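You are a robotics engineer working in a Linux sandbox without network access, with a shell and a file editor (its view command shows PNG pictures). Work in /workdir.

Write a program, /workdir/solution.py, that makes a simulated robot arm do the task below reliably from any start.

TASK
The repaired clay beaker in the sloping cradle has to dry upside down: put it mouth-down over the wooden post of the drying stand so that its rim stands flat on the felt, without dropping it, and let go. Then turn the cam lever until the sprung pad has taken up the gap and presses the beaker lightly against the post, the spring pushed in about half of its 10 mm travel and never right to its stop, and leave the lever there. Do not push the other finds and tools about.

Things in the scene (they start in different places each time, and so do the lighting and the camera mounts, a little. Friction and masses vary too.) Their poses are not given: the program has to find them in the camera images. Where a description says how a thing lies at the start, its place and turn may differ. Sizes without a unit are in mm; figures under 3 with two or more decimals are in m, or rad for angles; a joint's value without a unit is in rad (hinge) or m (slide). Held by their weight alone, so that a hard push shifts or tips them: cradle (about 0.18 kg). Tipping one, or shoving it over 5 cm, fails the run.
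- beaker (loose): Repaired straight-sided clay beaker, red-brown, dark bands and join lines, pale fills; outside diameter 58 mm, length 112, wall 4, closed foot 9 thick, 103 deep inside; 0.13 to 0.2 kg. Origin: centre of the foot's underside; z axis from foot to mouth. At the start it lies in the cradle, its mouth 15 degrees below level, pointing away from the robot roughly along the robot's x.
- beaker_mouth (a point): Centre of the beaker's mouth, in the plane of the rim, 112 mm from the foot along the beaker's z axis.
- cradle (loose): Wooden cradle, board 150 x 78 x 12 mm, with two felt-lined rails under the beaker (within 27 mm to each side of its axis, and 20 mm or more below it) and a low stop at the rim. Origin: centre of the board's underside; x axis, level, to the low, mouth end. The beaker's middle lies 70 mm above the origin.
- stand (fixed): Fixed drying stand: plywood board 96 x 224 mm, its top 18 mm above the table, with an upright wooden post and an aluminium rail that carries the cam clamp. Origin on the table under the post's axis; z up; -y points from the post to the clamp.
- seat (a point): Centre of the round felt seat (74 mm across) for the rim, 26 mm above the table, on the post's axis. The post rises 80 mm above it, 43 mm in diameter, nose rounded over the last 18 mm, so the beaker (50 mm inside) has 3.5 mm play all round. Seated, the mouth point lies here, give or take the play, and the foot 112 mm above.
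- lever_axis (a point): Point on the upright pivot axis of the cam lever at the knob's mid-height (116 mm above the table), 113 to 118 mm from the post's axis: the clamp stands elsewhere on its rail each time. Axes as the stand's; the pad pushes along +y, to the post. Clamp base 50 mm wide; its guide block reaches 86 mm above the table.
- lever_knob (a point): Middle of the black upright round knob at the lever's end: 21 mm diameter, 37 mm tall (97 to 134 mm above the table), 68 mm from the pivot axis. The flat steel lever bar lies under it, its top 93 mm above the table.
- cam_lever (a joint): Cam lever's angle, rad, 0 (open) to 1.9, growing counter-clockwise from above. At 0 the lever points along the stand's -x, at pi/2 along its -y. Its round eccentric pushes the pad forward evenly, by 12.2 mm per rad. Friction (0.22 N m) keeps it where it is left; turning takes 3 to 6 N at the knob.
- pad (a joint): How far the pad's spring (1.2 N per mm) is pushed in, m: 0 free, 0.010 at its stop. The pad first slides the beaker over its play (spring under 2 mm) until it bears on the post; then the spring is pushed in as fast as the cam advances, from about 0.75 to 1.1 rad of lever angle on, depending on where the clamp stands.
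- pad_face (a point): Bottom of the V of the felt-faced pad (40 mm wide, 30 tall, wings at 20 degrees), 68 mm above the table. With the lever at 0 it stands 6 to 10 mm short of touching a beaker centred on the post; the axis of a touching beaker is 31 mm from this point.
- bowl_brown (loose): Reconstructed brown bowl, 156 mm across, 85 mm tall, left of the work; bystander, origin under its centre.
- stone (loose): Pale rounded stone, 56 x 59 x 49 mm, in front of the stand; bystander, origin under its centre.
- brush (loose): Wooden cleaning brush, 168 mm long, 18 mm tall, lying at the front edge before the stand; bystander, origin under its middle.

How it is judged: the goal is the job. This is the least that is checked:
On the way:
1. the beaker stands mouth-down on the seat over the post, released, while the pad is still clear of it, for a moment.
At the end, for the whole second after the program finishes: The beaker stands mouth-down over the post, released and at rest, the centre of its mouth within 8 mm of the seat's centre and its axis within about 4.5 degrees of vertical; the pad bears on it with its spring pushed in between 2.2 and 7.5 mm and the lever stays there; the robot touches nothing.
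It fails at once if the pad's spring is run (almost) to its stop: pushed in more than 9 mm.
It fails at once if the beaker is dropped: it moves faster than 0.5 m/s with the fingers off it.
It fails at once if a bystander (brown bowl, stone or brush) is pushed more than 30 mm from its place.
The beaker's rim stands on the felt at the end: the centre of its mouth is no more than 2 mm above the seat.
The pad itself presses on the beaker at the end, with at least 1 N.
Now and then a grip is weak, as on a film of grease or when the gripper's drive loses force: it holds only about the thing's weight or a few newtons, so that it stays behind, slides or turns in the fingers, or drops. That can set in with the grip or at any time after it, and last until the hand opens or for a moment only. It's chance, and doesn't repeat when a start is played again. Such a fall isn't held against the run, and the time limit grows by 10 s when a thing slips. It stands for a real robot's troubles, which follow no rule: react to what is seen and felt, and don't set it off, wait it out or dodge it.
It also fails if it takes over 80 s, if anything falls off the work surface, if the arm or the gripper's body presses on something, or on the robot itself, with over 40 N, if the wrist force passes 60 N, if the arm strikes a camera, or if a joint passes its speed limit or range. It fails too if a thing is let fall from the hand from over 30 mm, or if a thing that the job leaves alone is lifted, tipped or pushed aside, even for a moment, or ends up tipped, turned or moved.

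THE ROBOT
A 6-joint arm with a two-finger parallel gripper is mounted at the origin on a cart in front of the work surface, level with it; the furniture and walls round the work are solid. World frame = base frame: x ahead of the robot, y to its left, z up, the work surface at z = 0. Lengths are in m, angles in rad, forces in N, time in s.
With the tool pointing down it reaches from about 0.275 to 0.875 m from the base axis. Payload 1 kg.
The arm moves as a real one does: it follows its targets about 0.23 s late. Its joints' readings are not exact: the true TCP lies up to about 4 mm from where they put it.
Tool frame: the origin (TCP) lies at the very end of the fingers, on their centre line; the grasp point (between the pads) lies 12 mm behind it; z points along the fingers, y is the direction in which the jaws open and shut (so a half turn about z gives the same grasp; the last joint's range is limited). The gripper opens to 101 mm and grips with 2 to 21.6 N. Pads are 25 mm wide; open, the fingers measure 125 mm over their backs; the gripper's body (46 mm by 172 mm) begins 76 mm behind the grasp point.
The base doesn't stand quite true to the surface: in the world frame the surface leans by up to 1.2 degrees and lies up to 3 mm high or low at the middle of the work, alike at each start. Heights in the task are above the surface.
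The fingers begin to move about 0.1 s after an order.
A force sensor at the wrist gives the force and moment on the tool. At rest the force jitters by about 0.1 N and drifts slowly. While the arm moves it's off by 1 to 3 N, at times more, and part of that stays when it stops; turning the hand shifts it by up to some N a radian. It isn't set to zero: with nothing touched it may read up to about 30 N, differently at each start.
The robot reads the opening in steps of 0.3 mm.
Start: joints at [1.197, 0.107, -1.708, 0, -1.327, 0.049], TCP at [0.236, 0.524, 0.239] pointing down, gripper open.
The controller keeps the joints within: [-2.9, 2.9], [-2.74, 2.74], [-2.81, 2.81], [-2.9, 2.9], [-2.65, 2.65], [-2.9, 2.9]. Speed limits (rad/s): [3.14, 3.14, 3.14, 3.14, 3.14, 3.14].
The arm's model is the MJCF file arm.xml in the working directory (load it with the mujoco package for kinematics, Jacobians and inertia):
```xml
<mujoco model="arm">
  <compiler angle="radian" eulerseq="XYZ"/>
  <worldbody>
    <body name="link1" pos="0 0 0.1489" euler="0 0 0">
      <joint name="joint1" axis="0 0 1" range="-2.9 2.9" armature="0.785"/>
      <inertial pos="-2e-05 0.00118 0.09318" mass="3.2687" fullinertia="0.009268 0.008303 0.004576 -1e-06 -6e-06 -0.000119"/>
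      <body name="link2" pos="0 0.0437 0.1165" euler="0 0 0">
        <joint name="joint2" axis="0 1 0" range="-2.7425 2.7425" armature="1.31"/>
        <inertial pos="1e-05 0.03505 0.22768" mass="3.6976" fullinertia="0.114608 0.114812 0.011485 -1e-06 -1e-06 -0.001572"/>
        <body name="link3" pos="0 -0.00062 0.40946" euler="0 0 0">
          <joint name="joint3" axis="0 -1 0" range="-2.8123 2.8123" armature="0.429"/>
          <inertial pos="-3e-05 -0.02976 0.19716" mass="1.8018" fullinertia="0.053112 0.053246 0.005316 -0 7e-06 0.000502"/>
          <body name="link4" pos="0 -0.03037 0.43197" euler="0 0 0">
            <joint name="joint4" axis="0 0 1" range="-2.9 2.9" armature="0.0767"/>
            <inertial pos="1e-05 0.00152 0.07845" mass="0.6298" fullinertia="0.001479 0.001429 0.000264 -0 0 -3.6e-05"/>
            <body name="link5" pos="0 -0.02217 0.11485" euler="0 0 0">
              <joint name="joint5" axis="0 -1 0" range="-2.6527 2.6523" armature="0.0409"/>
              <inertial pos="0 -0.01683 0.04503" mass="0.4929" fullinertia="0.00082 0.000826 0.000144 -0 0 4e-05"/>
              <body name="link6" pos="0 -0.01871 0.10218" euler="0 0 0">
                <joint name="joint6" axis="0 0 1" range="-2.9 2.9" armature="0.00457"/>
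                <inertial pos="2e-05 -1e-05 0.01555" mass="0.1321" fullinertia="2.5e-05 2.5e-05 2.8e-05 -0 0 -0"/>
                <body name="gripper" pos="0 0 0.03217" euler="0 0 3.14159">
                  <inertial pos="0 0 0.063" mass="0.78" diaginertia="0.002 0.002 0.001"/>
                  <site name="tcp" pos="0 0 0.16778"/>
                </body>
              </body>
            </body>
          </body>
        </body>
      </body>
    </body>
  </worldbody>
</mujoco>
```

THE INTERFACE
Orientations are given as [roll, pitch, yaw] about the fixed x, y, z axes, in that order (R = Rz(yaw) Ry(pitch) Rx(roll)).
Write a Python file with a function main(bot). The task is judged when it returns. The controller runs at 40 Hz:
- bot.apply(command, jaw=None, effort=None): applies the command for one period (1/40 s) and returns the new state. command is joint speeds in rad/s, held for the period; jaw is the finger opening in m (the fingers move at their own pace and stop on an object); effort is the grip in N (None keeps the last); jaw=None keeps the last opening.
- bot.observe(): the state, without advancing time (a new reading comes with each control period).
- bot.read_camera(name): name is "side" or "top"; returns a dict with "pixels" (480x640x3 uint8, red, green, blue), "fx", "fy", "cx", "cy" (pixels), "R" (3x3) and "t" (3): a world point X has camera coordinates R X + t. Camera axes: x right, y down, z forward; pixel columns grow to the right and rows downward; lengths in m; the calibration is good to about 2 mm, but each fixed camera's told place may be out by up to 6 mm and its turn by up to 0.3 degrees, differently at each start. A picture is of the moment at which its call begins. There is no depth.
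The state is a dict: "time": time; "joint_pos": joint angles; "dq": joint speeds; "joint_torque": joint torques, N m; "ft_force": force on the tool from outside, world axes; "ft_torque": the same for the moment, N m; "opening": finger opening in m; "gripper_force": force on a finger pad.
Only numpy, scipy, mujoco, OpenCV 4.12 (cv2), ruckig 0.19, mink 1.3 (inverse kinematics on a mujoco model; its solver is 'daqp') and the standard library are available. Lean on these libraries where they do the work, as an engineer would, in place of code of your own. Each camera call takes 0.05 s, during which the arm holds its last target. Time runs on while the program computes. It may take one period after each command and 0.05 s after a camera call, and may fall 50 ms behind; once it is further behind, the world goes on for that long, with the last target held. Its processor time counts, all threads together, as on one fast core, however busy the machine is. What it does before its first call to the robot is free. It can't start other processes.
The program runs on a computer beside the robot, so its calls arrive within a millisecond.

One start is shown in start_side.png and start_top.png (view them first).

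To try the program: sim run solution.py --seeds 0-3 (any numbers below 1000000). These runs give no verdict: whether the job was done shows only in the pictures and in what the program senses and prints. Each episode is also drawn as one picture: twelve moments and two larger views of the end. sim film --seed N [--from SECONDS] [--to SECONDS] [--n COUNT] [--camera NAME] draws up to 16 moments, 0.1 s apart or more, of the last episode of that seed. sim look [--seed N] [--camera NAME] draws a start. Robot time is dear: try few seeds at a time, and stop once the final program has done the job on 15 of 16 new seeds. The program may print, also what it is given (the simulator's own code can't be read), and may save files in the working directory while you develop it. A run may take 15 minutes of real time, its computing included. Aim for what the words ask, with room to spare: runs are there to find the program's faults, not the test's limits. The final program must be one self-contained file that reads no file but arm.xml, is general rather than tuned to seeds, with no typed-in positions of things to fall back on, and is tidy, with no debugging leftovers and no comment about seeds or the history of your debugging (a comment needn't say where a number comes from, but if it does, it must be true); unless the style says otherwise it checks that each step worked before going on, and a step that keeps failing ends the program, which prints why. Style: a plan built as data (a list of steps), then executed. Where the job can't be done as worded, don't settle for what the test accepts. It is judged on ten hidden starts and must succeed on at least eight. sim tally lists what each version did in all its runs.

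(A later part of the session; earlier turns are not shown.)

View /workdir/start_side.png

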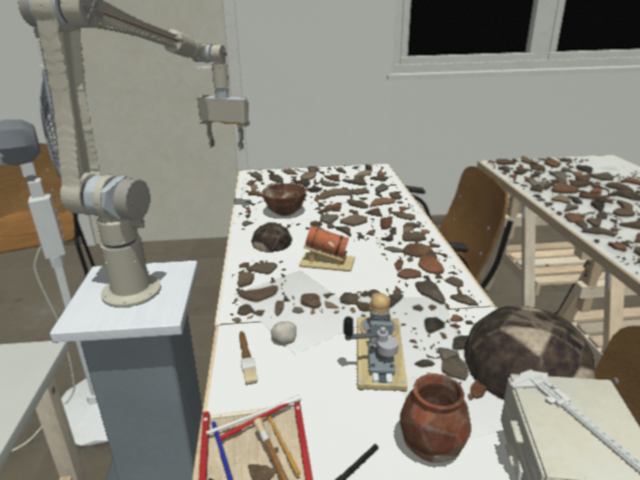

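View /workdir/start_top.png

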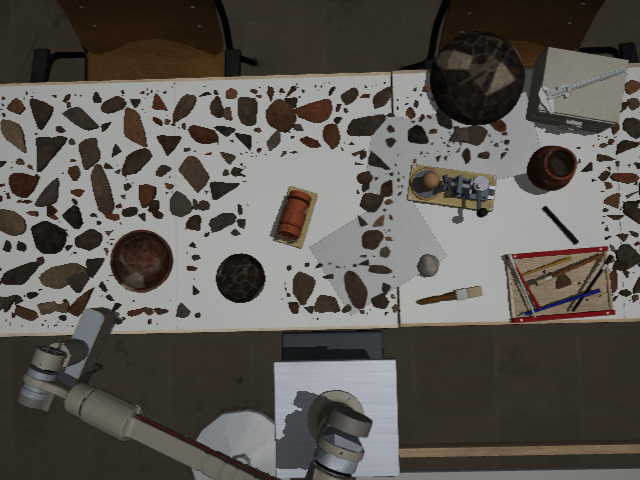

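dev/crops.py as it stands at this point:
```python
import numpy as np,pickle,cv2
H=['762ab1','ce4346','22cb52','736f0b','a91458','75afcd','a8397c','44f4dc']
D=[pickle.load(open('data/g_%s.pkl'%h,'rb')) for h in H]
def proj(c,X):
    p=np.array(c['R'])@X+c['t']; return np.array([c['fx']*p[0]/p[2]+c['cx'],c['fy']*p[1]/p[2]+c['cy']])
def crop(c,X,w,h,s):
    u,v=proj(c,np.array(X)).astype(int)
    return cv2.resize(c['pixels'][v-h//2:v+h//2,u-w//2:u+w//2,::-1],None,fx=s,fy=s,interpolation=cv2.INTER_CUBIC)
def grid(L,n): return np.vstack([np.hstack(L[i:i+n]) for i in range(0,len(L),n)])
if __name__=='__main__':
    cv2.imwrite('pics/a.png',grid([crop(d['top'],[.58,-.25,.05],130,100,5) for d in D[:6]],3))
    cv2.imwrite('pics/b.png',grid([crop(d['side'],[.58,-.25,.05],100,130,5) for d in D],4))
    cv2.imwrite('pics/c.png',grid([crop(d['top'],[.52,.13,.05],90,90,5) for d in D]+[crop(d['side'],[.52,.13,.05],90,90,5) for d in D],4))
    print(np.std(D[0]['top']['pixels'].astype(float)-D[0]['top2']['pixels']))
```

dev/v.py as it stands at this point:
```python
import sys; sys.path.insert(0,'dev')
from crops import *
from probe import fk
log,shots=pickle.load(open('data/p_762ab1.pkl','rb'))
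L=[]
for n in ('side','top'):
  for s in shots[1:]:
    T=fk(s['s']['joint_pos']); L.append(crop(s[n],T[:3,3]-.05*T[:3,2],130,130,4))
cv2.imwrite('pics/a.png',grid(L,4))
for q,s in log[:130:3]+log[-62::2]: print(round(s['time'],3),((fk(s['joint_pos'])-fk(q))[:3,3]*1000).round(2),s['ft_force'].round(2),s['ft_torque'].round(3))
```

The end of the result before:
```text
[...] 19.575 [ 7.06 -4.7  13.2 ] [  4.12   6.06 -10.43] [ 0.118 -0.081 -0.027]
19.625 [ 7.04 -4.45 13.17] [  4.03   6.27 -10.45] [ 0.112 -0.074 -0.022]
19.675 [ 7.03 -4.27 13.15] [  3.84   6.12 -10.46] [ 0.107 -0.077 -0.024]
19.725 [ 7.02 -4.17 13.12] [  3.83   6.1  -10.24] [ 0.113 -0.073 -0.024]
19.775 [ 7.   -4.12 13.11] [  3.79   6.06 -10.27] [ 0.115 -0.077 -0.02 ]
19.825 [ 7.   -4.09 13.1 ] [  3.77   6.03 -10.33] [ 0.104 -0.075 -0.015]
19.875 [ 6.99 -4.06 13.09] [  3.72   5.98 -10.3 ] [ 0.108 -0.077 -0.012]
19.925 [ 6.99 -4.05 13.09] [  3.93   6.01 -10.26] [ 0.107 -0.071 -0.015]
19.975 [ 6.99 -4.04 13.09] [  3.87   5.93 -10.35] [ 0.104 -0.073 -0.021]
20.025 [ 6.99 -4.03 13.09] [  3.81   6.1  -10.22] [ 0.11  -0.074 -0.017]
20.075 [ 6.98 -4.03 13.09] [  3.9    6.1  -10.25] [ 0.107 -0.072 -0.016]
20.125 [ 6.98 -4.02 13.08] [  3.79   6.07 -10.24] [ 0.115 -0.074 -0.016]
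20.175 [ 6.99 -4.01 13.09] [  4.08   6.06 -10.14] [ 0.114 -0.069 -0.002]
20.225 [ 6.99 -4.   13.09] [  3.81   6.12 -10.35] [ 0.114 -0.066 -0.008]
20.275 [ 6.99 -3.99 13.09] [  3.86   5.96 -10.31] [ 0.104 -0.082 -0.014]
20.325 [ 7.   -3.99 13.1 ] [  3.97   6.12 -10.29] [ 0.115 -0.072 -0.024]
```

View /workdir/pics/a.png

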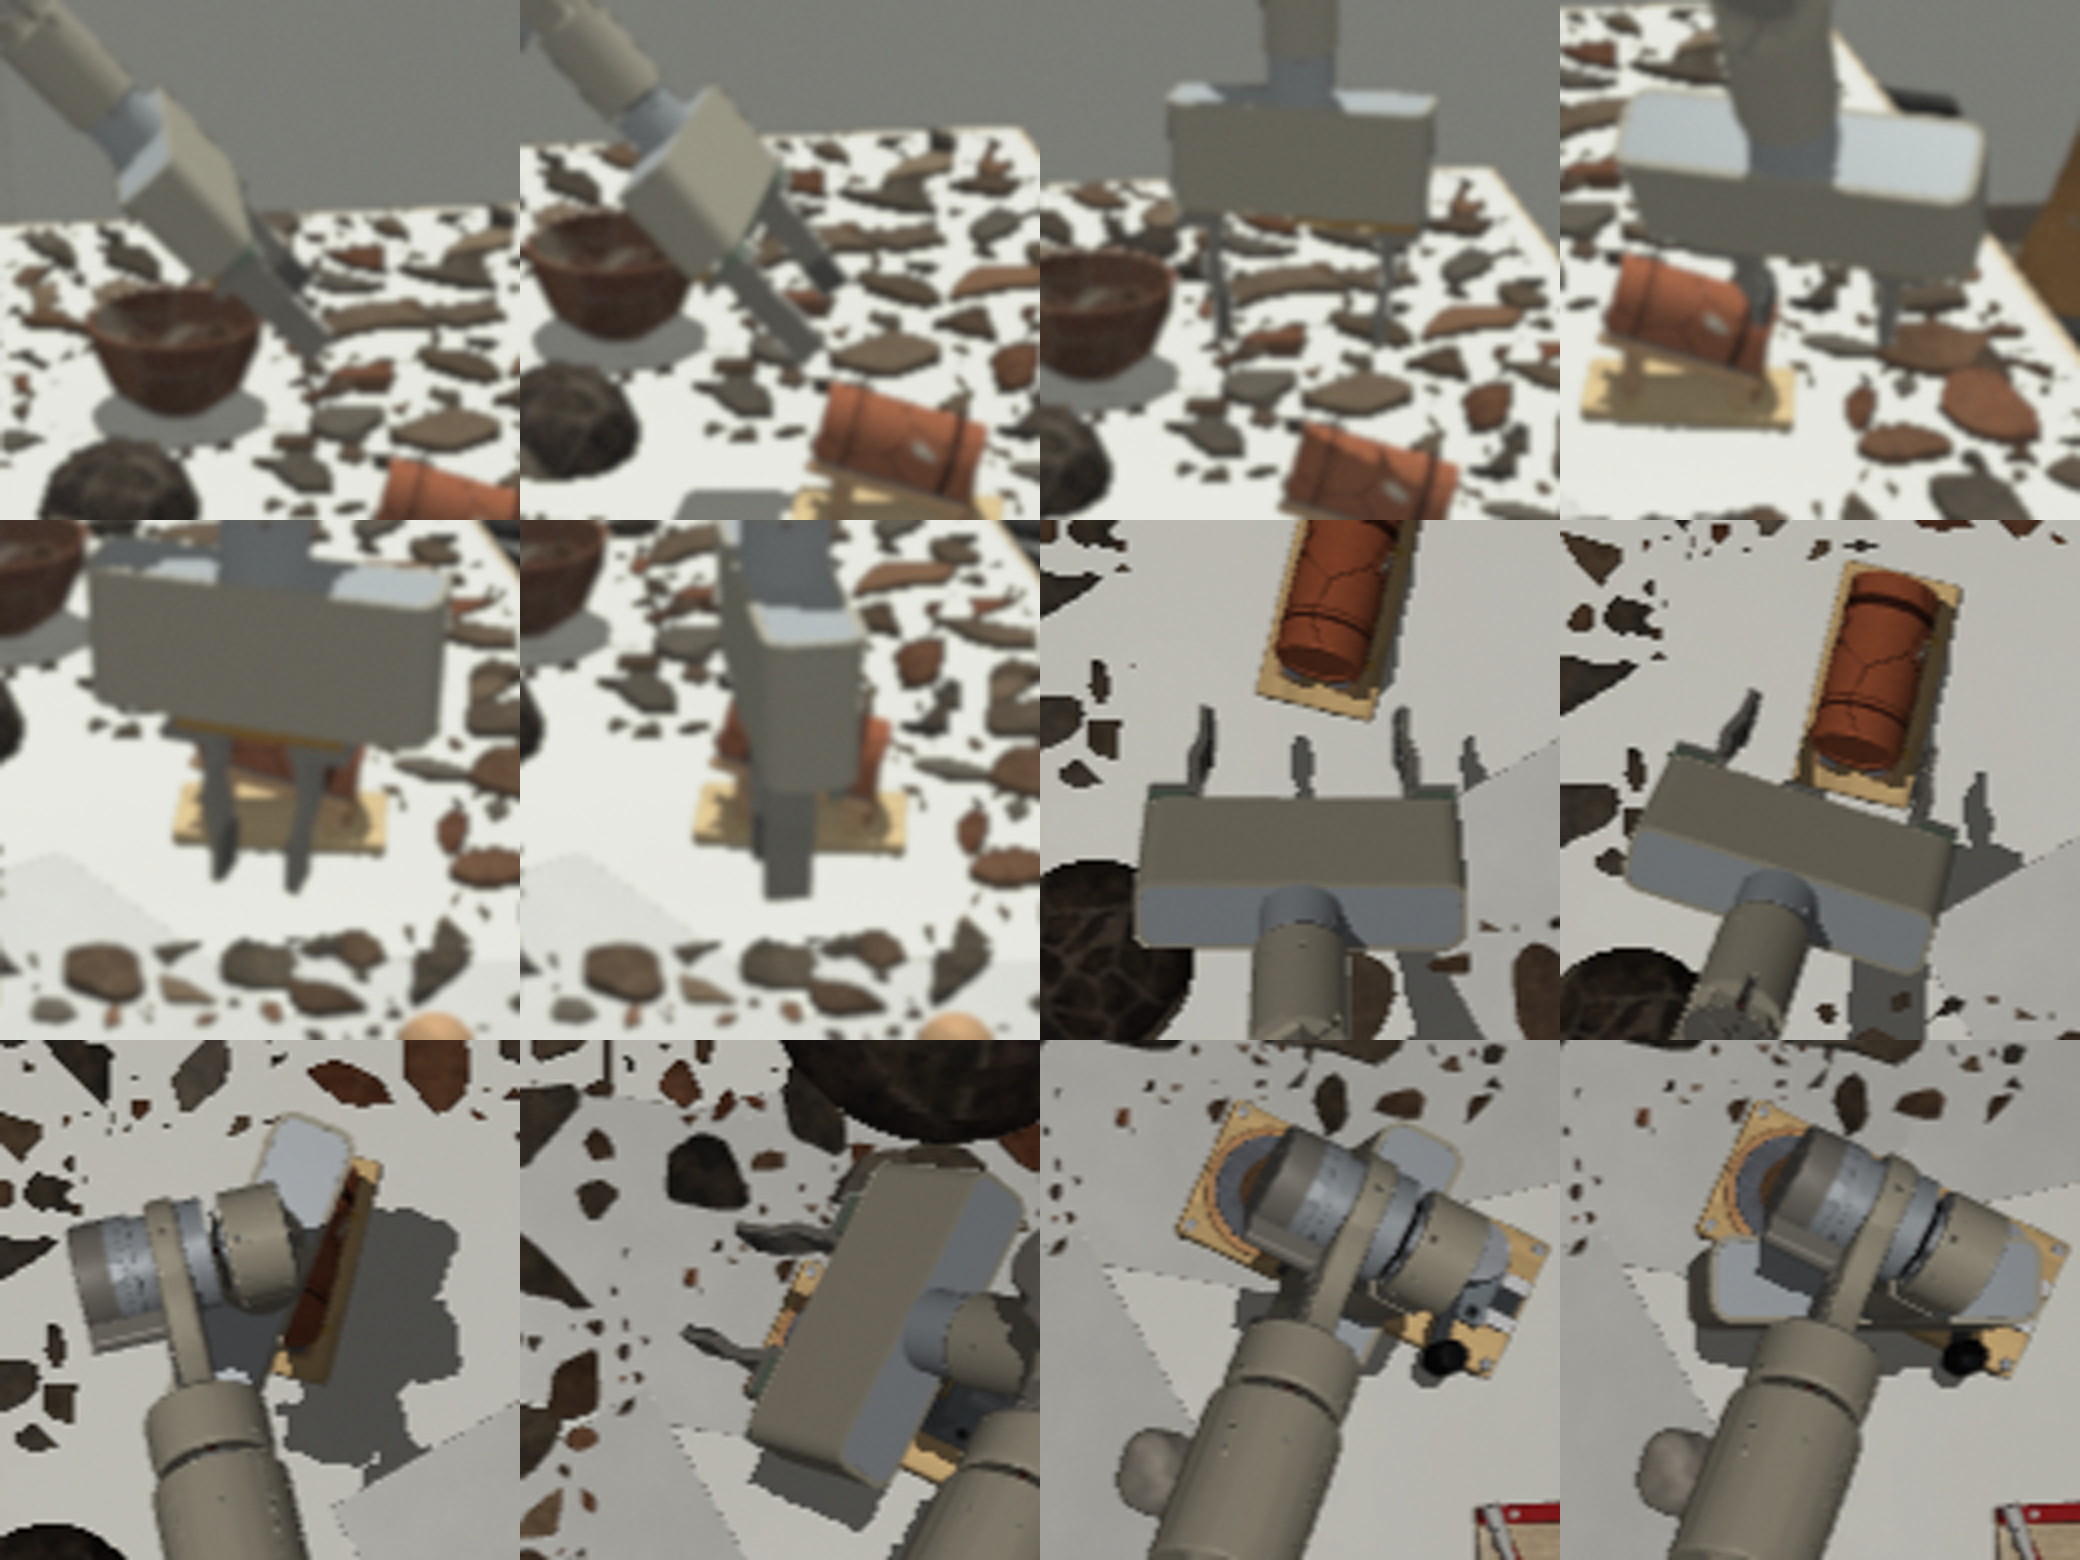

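```bash
cd /workdir; cat > dev/p1.py <<'E'
"""Stand the beaker mouth-down over the drying post, then clamp it with the cam lever.

Everything is located by fitting solid models to the edges in both cameras. The hand is
fitted the same way, which ties the cameras' frame to the arm's. PLAN, at the end of the
file, lists the steps; each one checks its own result.
"""
from collections import namedtuple

import cv2
import mink
import mujoco
import numpy as np
from ruckig import InputParameter, Ruckig, Synchronization, Trajectory
from scipy.interpolate import CubicSpline
from scipy.ndimage import map_coordinates
from scipy.optimize import differential_evolution, least_squares
from scipy.spatial import ConvexHull
from scipy.spatial.transform import Rotation

cv2.setNumThreads(1)

DT = 1 / 40
CAMERAS = ("top", "side")
UP = np.array([0.0, 0.0, 1.0])

BEAKER_RADIUS, BEAKER_LENGTH = 0.029, 0.112
CRADLE_HEIGHT, CRADLE_SLOPE = 0.070, np.radians(15)
SEAT_HEIGHT, POST_TOP, POST_RADIUS, PLAY = 0.026, 0.106, 0.0215, 0.0035
PIVOT_DISTANCE, PAD_GAP = 0.1155, 0.008       # both with the clamp in the middle of its range
LEVER_LENGTH, KNOB_WIDTH, CAM_RATE = 0.068, 0.021, 0.0122
SPRING_GOAL, SPRING_TOLERANCE = 0.005, 0.0008
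PAD_DEPTH = 0.012                             # from the fingertips back to the grasp point


class StepFailed(Exception):
    """A step did not do what it should."""


# ---------------------------------------------------------------- geometry

def unit(v):
    return v / np.linalg.norm(v, axis=-1, keepdims=True)


def angle_between(a, b):
    return np.arccos(np.clip(unit(a) @ unit(b), -1, 1))


def frame(position=(0, 0, 0), rotvec=(0, 0, 0)):
    T = np.eye(4)
    T[:3, :3] = cv2.Rodrigues(np.array(rotvec, float))[0]
    T[:3, 3] = position
    return T


def frame_along(position, z, y_hint=None):
    """Frame with the given z axis, and its y axis as near to y_hint as can be."""
    z = unit(z)
    x = unit(np.cross(np.eye(3)[np.argmin(abs(z))] if y_hint is None else y_hint, z))
    T = frame(position)
    T[:3, :3] = np.column_stack([x, np.cross(z, x), z])
    return T


def transform(T, points):
    return np.asarray(points) @ T[:3, :3].T + T[:3, 3]


class Solid:
    """Convex solid; tint names the colour channel in which it outshines its surroundings."""

    def __init__(self, vertices, tint=None):
        self.vertices = np.array(vertices, float)
        self.planes = np.unique(ConvexHull(self.vertices).equations.round(6), axis=0)
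        self.tint = tint

    def blocks(self, points, eye):
        """Which of the points it hides from the eye, all in its own frame."""
        normals, offsets = self.planes[:, :3], self.planes[:, 3]
        height = points @ normals.T + offsets
        rate = (eye - points) @ normals.T + 1e-12
        crossing = -height / rate
        enter = np.where(rate < 0, crossing, 0).max(1)
        leave = np.where(rate > 0, crossing, 1).min(1)
        return np.maximum(enter, 0) < leave

    def distance(self, points):
        """A lower bound of each point's distance from it."""
        return (points @ self.planes[:, :3].T + self.planes[:, 3]).max(1)


def box(xs, ys, zs, tint=None):
    return Solid([(x, y, z) for x in xs for y in ys for z in zs], tint)


def turned(profile, tint=None, sides=32, centres=((0, 0),)):
    """Solid of revolution about z from (radius, z) pairs, swept over several centres."""
    angles = np.linspace(0, 2 * np.pi, sides, endpoint=False)
    return Solid([(x + r * np.cos(a), y + r * np.sin(a), z)
                  for x, y in centres for r, z in profile for a in angles], tint)


def rounded_top(radius, bottom, top, rounding):
    return [(radius, bottom)] + [(radius - rounding * (1 - np.cos(a)), top - rounding * (1 - np.sin(a)))
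                                 for a in np.linspace(0, np.pi / 2, 5)]


# The beaker's frame here is at its middle, z towards the mouth. The clamp's parts are
# placed from the lever's pivot, the hand's from the TCP.
BEAKER = turned([(BEAKER_RADIUS, -BEAKER_LENGTH / 2), (BEAKER_RADIUS, BEAKER_LENGTH / 2)], "clay")
BOARD = box((-0.048, 0.048), (-0.176, 0.048), (0, 0.018), "wood")
FELT = turned([(0.037, SEAT_HEIGHT - 0.0005), (0.037, SEAT_HEIGHT)], "grey")
POST = turned(rounded_top(POST_RADIUS, SEAT_HEIGHT, POST_TOP, 0.018), "wood", 24)
CLAMP = [box((-0.026, 0.026), (-0.045, 0.058), (0.018, 0.042)),
         box((-0.026, 0.026), (0.040, 0.058), (0.018, 0.087)),
         box((-0.022, 0.022), (0.058, 0.084), (0.052, 0.084)),
         turned([(0.030, 0.04), (0.030, 0.08), (0.012, 0.102)], sides=12)]
BAR = box((-0.076, 0), (-0.008, 0.008), (0.086, 0.094))
KNOB = turned(rounded_top(KNOB_WIDTH / 2, 0.097, 0.134, 0.008), "dark", 16, [(-LEVER_LENGTH, 0)])
PALM = turned([(0.010, -0.088), (0.010, -0.160)], "dark", 16,
              [(x, y) for x in (-0.013, 0.013) for y in (-0.076, 0.076)])
FINGER = box((-0.0125, 0.0125), (-0.006, 0.006), (-0.088, 0))
WRIST = turned([(0.028, -0.16), (0.028, -0.25), (0.06, -0.27), (0.06, -0.34)], sides=10)


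def hand_parts(tcp, opening):
    fingers = [(FINGER, tcp @ frame((0, side * (opening / 2 + 0.006), 0))) for side in (-1, 1)]
    return [(PALM, tcp), (WRIST, tcp)] + fingers


def stand_parts(stand, pivot_distance, lever):
    pivot = stand @ frame((0, -pivot_distance, 0))
    arm = pivot @ frame(rotvec=lever * UP)
    return ([(solid, stand) for solid in (BOARD, FELT, POST)] + [(solid, pivot) for solid in CLAMP]
            + [(BAR, arm), (KNOB, arm)])


# ---------------------------------------------------------------- vision

TINTS = {"clay": (1.5, -2.0, 0.5), "wood": (0.3, 1.2, -1.5), "grey": (-0.75, -0.75, 1.5),
         "dark": (-0.25, -0.25, -0.25)}
Edges = namedtuple("Edges", "camera part points normals pixels")


class View:
    """One picture, balanced so that the table is white; extrinsic maps world to camera."""

    def __init__(self, shot, white=None, correction=np.eye(4)):
        self.K = np.array([[shot["fx"], 0, shot["cx"]], [0, shot["fy"], shot["cy"]], [0, 0, 1]])
        told = frame(shot["t"])
        told[:3, :3] = shot["R"]
        self.extrinsic = correction @ told
        self.eye = np.linalg.inv(self.extrinsic)[:3, 3]
        self.image = np.asarray(shot["pixels"], np.float32)
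        if white is None:
            table = self.from_above(self.image, 0).reshape(-1, 3)[::7]
            white = np.median(table[table.sum(1) > np.percentile(table.sum(1), 60)], axis=0)
        self.white = white
        self.image = self.image / white

    def project(self, points, correction=np.eye(4)):
        p = transform(correction @ self.extrinsic, points) @ self.K.T
        return p[..., :2] / p[..., 2:]

    def channel(self, tint):
        return self.image @ np.float32(TINTS[tint])

    def from_above(self, image, height):
        """The image as a map of the work area, at the given height."""
        plane = self.extrinsic[:3] @ np.vstack([MAP_TO_WORLD, [0, 0, height], [0, 0, 1]])
        return cv2.warpPerspective(image, self.K @ plane, MAP_SIZE,
                                   flags=cv2.INTER_LINEAR | cv2.WARP_INVERSE_MAP)


MAP_STEP, MAP_SIZE = 0.004, (170, 330)
MAP_TO_WORLD = np.array([[MAP_STEP, 0, 0.25], [0, MAP_STEP, -0.66]])


def sample(image, pixels):
    """Bilinear lookup of a 2-D array of (column, row) pairs."""
    return cv2.remap(image, np.float32(pixels), None, cv2.INTER_LINEAR, borderMode=cv2.BORDER_REPLICATE)


def hidden(points, eye, parts):
    result = np.zeros(len(points), bool)
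    for solid, T in parts:
        inverse = np.linalg.inv(T)
        result |= solid.blocks(transform(inverse, points), transform(inverse, eye))
    return result


def outline(view, solid, T, others, correction):
    """The visible silhouette: points in the solid's frame, their pixels and outward normals."""
    corners = view.project(transform(T, solid.vertices), correction)
    ring = ConvexHull(corners).vertices
    ring = np.append(ring, ring[0])
    sides = np.diff(corners[ring], axis=0)
    lengths = np.linalg.norm(sides, axis=1)
    along = np.append(0, np.cumsum(lengths))
    marks = np.arange(0.5, along[-1], 1.5)
    side = np.searchsorted(along, marks) - 1
    share = ((marks - along[side]) / lengths[side])[:, None]
    points = solid.vertices[ring[side]] * (1 - share) + solid.vertices[ring[side + 1]] * share
    normals = unit(sides[side][:, ::-1] * (1, -1))
    world = transform(T, points)
    outward = 0.003 * normals @ view.extrinsic[:2, :3]
    nearer = world + 0.002 * unit(view.eye - world)
    seen = ~hidden(np.vstack([nearer + outward, nearer - outward]), view.eye, others).reshape(2, -1).any(0)
    return points[seen], view.project(world[seen], correction), normals[seen]


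def edge_strength(view, tint, pixels, normals, offsets, by_colour):
    """How sharply the picture changes across the outline, at offsets along its normals."""
    centres = pixels[:, None] + offsets[None, :, None] * normals[:, None]
    step = sample(view.image, centres - 0.75 * normals[:, None]) - sample(view.image, centres + 0.75 * normals[:, None])
    tinted = step @ np.float32(TINTS[tint])
    return tinted if by_colour else np.linalg.norm(step, axis=2) * (tinted > 0)


def best_shift(view, outlines, reach):
    """The shift in pixels that lays the outlines best on the picture's edges."""
    shifts = np.mgrid[-reach:reach + 1, -reach:reach + 1].reshape(2, -1).T
    score = np.zeros(len(shifts))
    for tint, pixels, normals in outlines:
        channel, centres = view.channel(tint), pixels[:, None] + shifts
        step = sample(channel, centres - normals[:, None]) - sample(channel, centres + normals[:, None])
        score += np.clip(step, -0.15, 0.15).sum(0)
    return shifts[score.argmax()]


def match_edges(views, parts, corrections, occluders, reach, shift_reach):
    """Pair the outline of every tinted part with the edges near it."""
    offsets = np.arange(-reach, reach + 0.01, 0.25)
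    found = []
    for name, view in views.items():
        outlines = {}
        for i, (solid, T) in enumerate(parts):
            if solid.tint:
                others = parts[:i] + parts[i + 1:] + occluders
                points, pixels, normals = outline(view, solid, T, others, corrections[name])
                if len(points):
                    outlines[i] = points, (solid.tint, pixels, normals)
        shift = best_shift(view, [o for _, o in outlines.values()], shift_reach) if shift_reach else 0
        for i, (points, (tint, pixels, normals)) in outlines.items():
            strength = edge_strength(view, tint, pixels + shift, normals, offsets, reach > 2)
            peak = strength.argmax(1)
            top = strength.max(1, keepdims=True)
            weight = np.maximum(strength - 0.7 * top, 0) * (abs(offsets - offsets[peak][:, None]) <= 1.25) + 1e-9
            at = (weight @ offsets / weight.sum(1))[:, None]
            good = (top[:, 0] > 0.05) & (peak > 0) & (peak < len(offsets) - 1)
            found.append(Edges(name, i, points[good], normals[good], (pixels + shift + at * normals)[good]))
    return found


def fit(views, model, start, sigma, occluders=(), shift_reach=0, cameras=None):
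    """Fit model(x) -> [(solid, pose)] to the pictures, with a prior of start +- sigma.

    cameras(x), if given, yields corrections of the cameras' poses, fitted along with it.
    Returns x and the number of edge points that agree with it, per solid.
    """
    start, sigma = np.array(start, float), np.array(sigma, float)
    cameras = cameras or (lambda x: dict.fromkeys(views, np.eye(4)))

    def misses(x, edges):
        parts, corrections = model(x), cameras(x)
        return [((views[e.camera].project(transform(parts[e.part][1], e.points), corrections[e.camera])
                  - e.pixels) * e.normals).sum(1) for e in edges]

    def residuals(z, edges):
        miss = np.concatenate(misses(start + z * sigma, edges) + [np.zeros(0)])
        return np.append(0.5 * np.sign(miss) * np.sqrt(np.log1p((miss / 0.5) ** 2)), z)

    z = np.zeros(len(start))
    for reach, shift in ((3, shift_reach), (3, 0), (2, 0), (1.75, 0)):
        x = start + z * sigma
        edges = match_edges(views, model(x), cameras(x), list(occluders), reach, shift)
        z = least_squares(residuals, z, args=(edges,), max_nfev=12, ftol=1e-3).x
    x = start + z * sigma
    parts, support = model(x), {}
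    for e, miss in zip(edges, misses(x, edges)):
        solid = parts[e.part][0]
        support[solid] = support.get(solid, 0) + int((abs(miss) < 0.8).sum())
    return x, support


def search_stand(view):
    """Rough (x, y, yaw) of the stand: its wooden board with the grey felt and clamp on it."""
    wood = np.clip(view.from_above(view.channel("wood"), 0.018), 0, 0.3)
    half = 36
    grid = np.mgrid[-half:half + 1, -half:half + 1][::-1].reshape(2, -1).T * MAP_STEP
    middle = BOARD.vertices.mean(0)[:2]
    best = (-1, None)
    for yaw in np.radians(np.arange(-180, 180, 4)):
        turn = frame(rotvec=yaw * UP)[:2, :2]
        x, y = (grid @ turn + middle).T
        on_board = BOARD.distance(np.column_stack([x, y, np.full_like(x, 0.01)])) < 0
        radius = np.hypot(x, y)
        covered = ((radius < 0.037) & (radius > POST_RADIUS)) | ((abs(x) < 0.025) & (y < -0.03) & (y > -0.165))
        template = np.float32(on_board & ~covered).reshape(2 * half + 1, -1)
        _, score, _, corner = cv2.minMaxLoc(cv2.matchTemplate(wood, template, cv2.TM_CCOEFF_NORMED))
        if score > best[0]:
            centre = MAP_TO_WORLD @ (corner[0] + half, corner[1] + half, 1)
            best = (score, [*(centre - turn @ middle), yaw])
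    if best[0] < 0.5:
        raise StepFailed("the stand is not in sight")
    return best[1]


def table_pose(x, y, yaw, plane):
    """A frame on the table; plane is its height at the middle of the work, and its two slopes."""
    height = plane[0] + plane[1] * (x - 0.55) + plane[2] * y
    return frame((x, y, height), (plane[2], -plane[1], 0)) @ frame(rotvec=yaw * UP)
E
cat > dev/t1.py <<'E'
import sys,time; sys.path.insert(0,'dev')
from crops import D,grid,pickle
import p1
from p1 import *
def draw(view,parts,corr,centre,w=130,s=5,occ=[]):
    u,v=view.project(np.array(centre),corr).astype(int)-w//2; u=max(u,0);v=min(max(v,0),480-w)
    im=cv2.resize(np.clip(view.image[v:v+w,u:u+w,::-1]*210,0,255).astype(np.uint8),None,fx=s,fy=s,interpolation=cv2.INTER_CUBIC)
    for i,(so,T) in enumerate(parts):
        _,px,_=outline(view,so,T,parts[:i]+parts[i+1:]+occ,corr)
        for p in px: cv2.circle(im,tuple(((p-(u,v)+.5)*s-.5).round().astype(int)),1,(0,255,0) if so.tint else (255,0,255),-1)
    return im
if __name__=='__main__':
  L=[]
  for d in D:
    t=time.time()
    views={n:View(d[n]) for n in CAMERAS}
    s=search_stand(views['top']); t1=time.time()
    def model(x):
        st=table_pose(*x[:3],x[3:6]); P=stand_parts(st,x[6],0)
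        P[0]=(BOARD,st@frame((x[19],x[20],0)))
        P[-1]=(KNOB,P[-1][1]@frame((x[21],0,x[22])))
        return P
    cams=lambda x:{'top':frame(x[7:10],x[10:13]),'side':frame(x[13:16],x[16:19])}
    x,sup=fit(views,model,s+[0,0,0,PIVOT_DISTANCE]+[0]*16,[.01,.01,.05,.002,.012,.012,.003]+([.0035]*3+[.003]*3)*2+[.005,.01,.003,.003],shift_reach=10,cameras=cams)
    print(np.round(s,3),x[:3].round(4),'plane',(x[3:6]*1000).round(1),'d',(x[6]*1000).round(2),(x[19:]*1000).round(2),list(sup.values()),round(t1-t,2),round(time.time()-t1,2))
    for n in CAMERAS: L.append(draw(views[n],model(x),cams(x)[n],transform(model(x)[0][1],[0,-.06,.05]),w=120,s=4))
  cv2.imwrite('pics/a.png',grid(L,4))
E
OMP_NUM_THREADS=1 python dev/t1.py
```

View /workdir/pics/a.png

```text
[ 0.616 -0.318 -0.419] [ 0.6166 -0.3105 -0.4385] plane [-1.  -2.1 -2. ] d 121.29 [ 0.62 -3.67 -0.19 -0.18] [286, 60, 66, 42] 0.13 0.15
[ 0.574 -0.254 -0.768] [ 0.5784 -0.2532 -0.7635] plane [-1.  -0.2 -6.3] d 119.52 [-1.93 -2.66 -0.08 -0.44] [228, 65, 53, 40] 0.13 0.13
[ 0.615 -0.273 -0.209] [ 0.6149 -0.2641 -0.2563] plane [ -0.1   4.  -20.6] d 121.94 [ 0.13 -3.68  0.91 -2.8 ] [265, 57, 47, 38] 0.11 0.15
[ 0.616 -0.282 -0.279] [ 0.6175 -0.2755 -0.2969] plane [-0.3  1.2 -0.5] d 123.89 [ 0.31 -4.45  0.37  2.34] [247, 68, 66, 43] 0.12 0.13
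[ 0.58  -0.326 -0.419] [ 0.5848 -0.3194 -0.3901] plane [-1.6 -2.9 -9.6] d 115.99 [ 0.65 -3.37 -2.82 -1.51] [295, 60, 57, 22] 0.12 0.16
[ 0.627 -0.339 -0.698] [ 0.6316 -0.3314 -0.7067] plane [-0.5 -2.5 -0.3] d 125.37 [-1.21 -2.17 -1.64 -0.55] [225, 53, 70, 40] 0.11 0.17
[ 0.559 -0.291 -0.698] [ 0.5594 -0.2849 -0.6798] plane [  0.8  -1.2 -17.6] d 121.65 [-0.95 -2.99 -2.19 -0.24] [242, 58, 60, 21] 0.11 0.15
[ 0.524 -0.256 -0.628] [ 0.5196 -0.2462 -0.6345] plane [-0.9 -5.  -8.7] d 123.51 [-0.28 -2.93 -0.79 -1.2 ] [242, 61, 64, 41] 0.11 0.17
```

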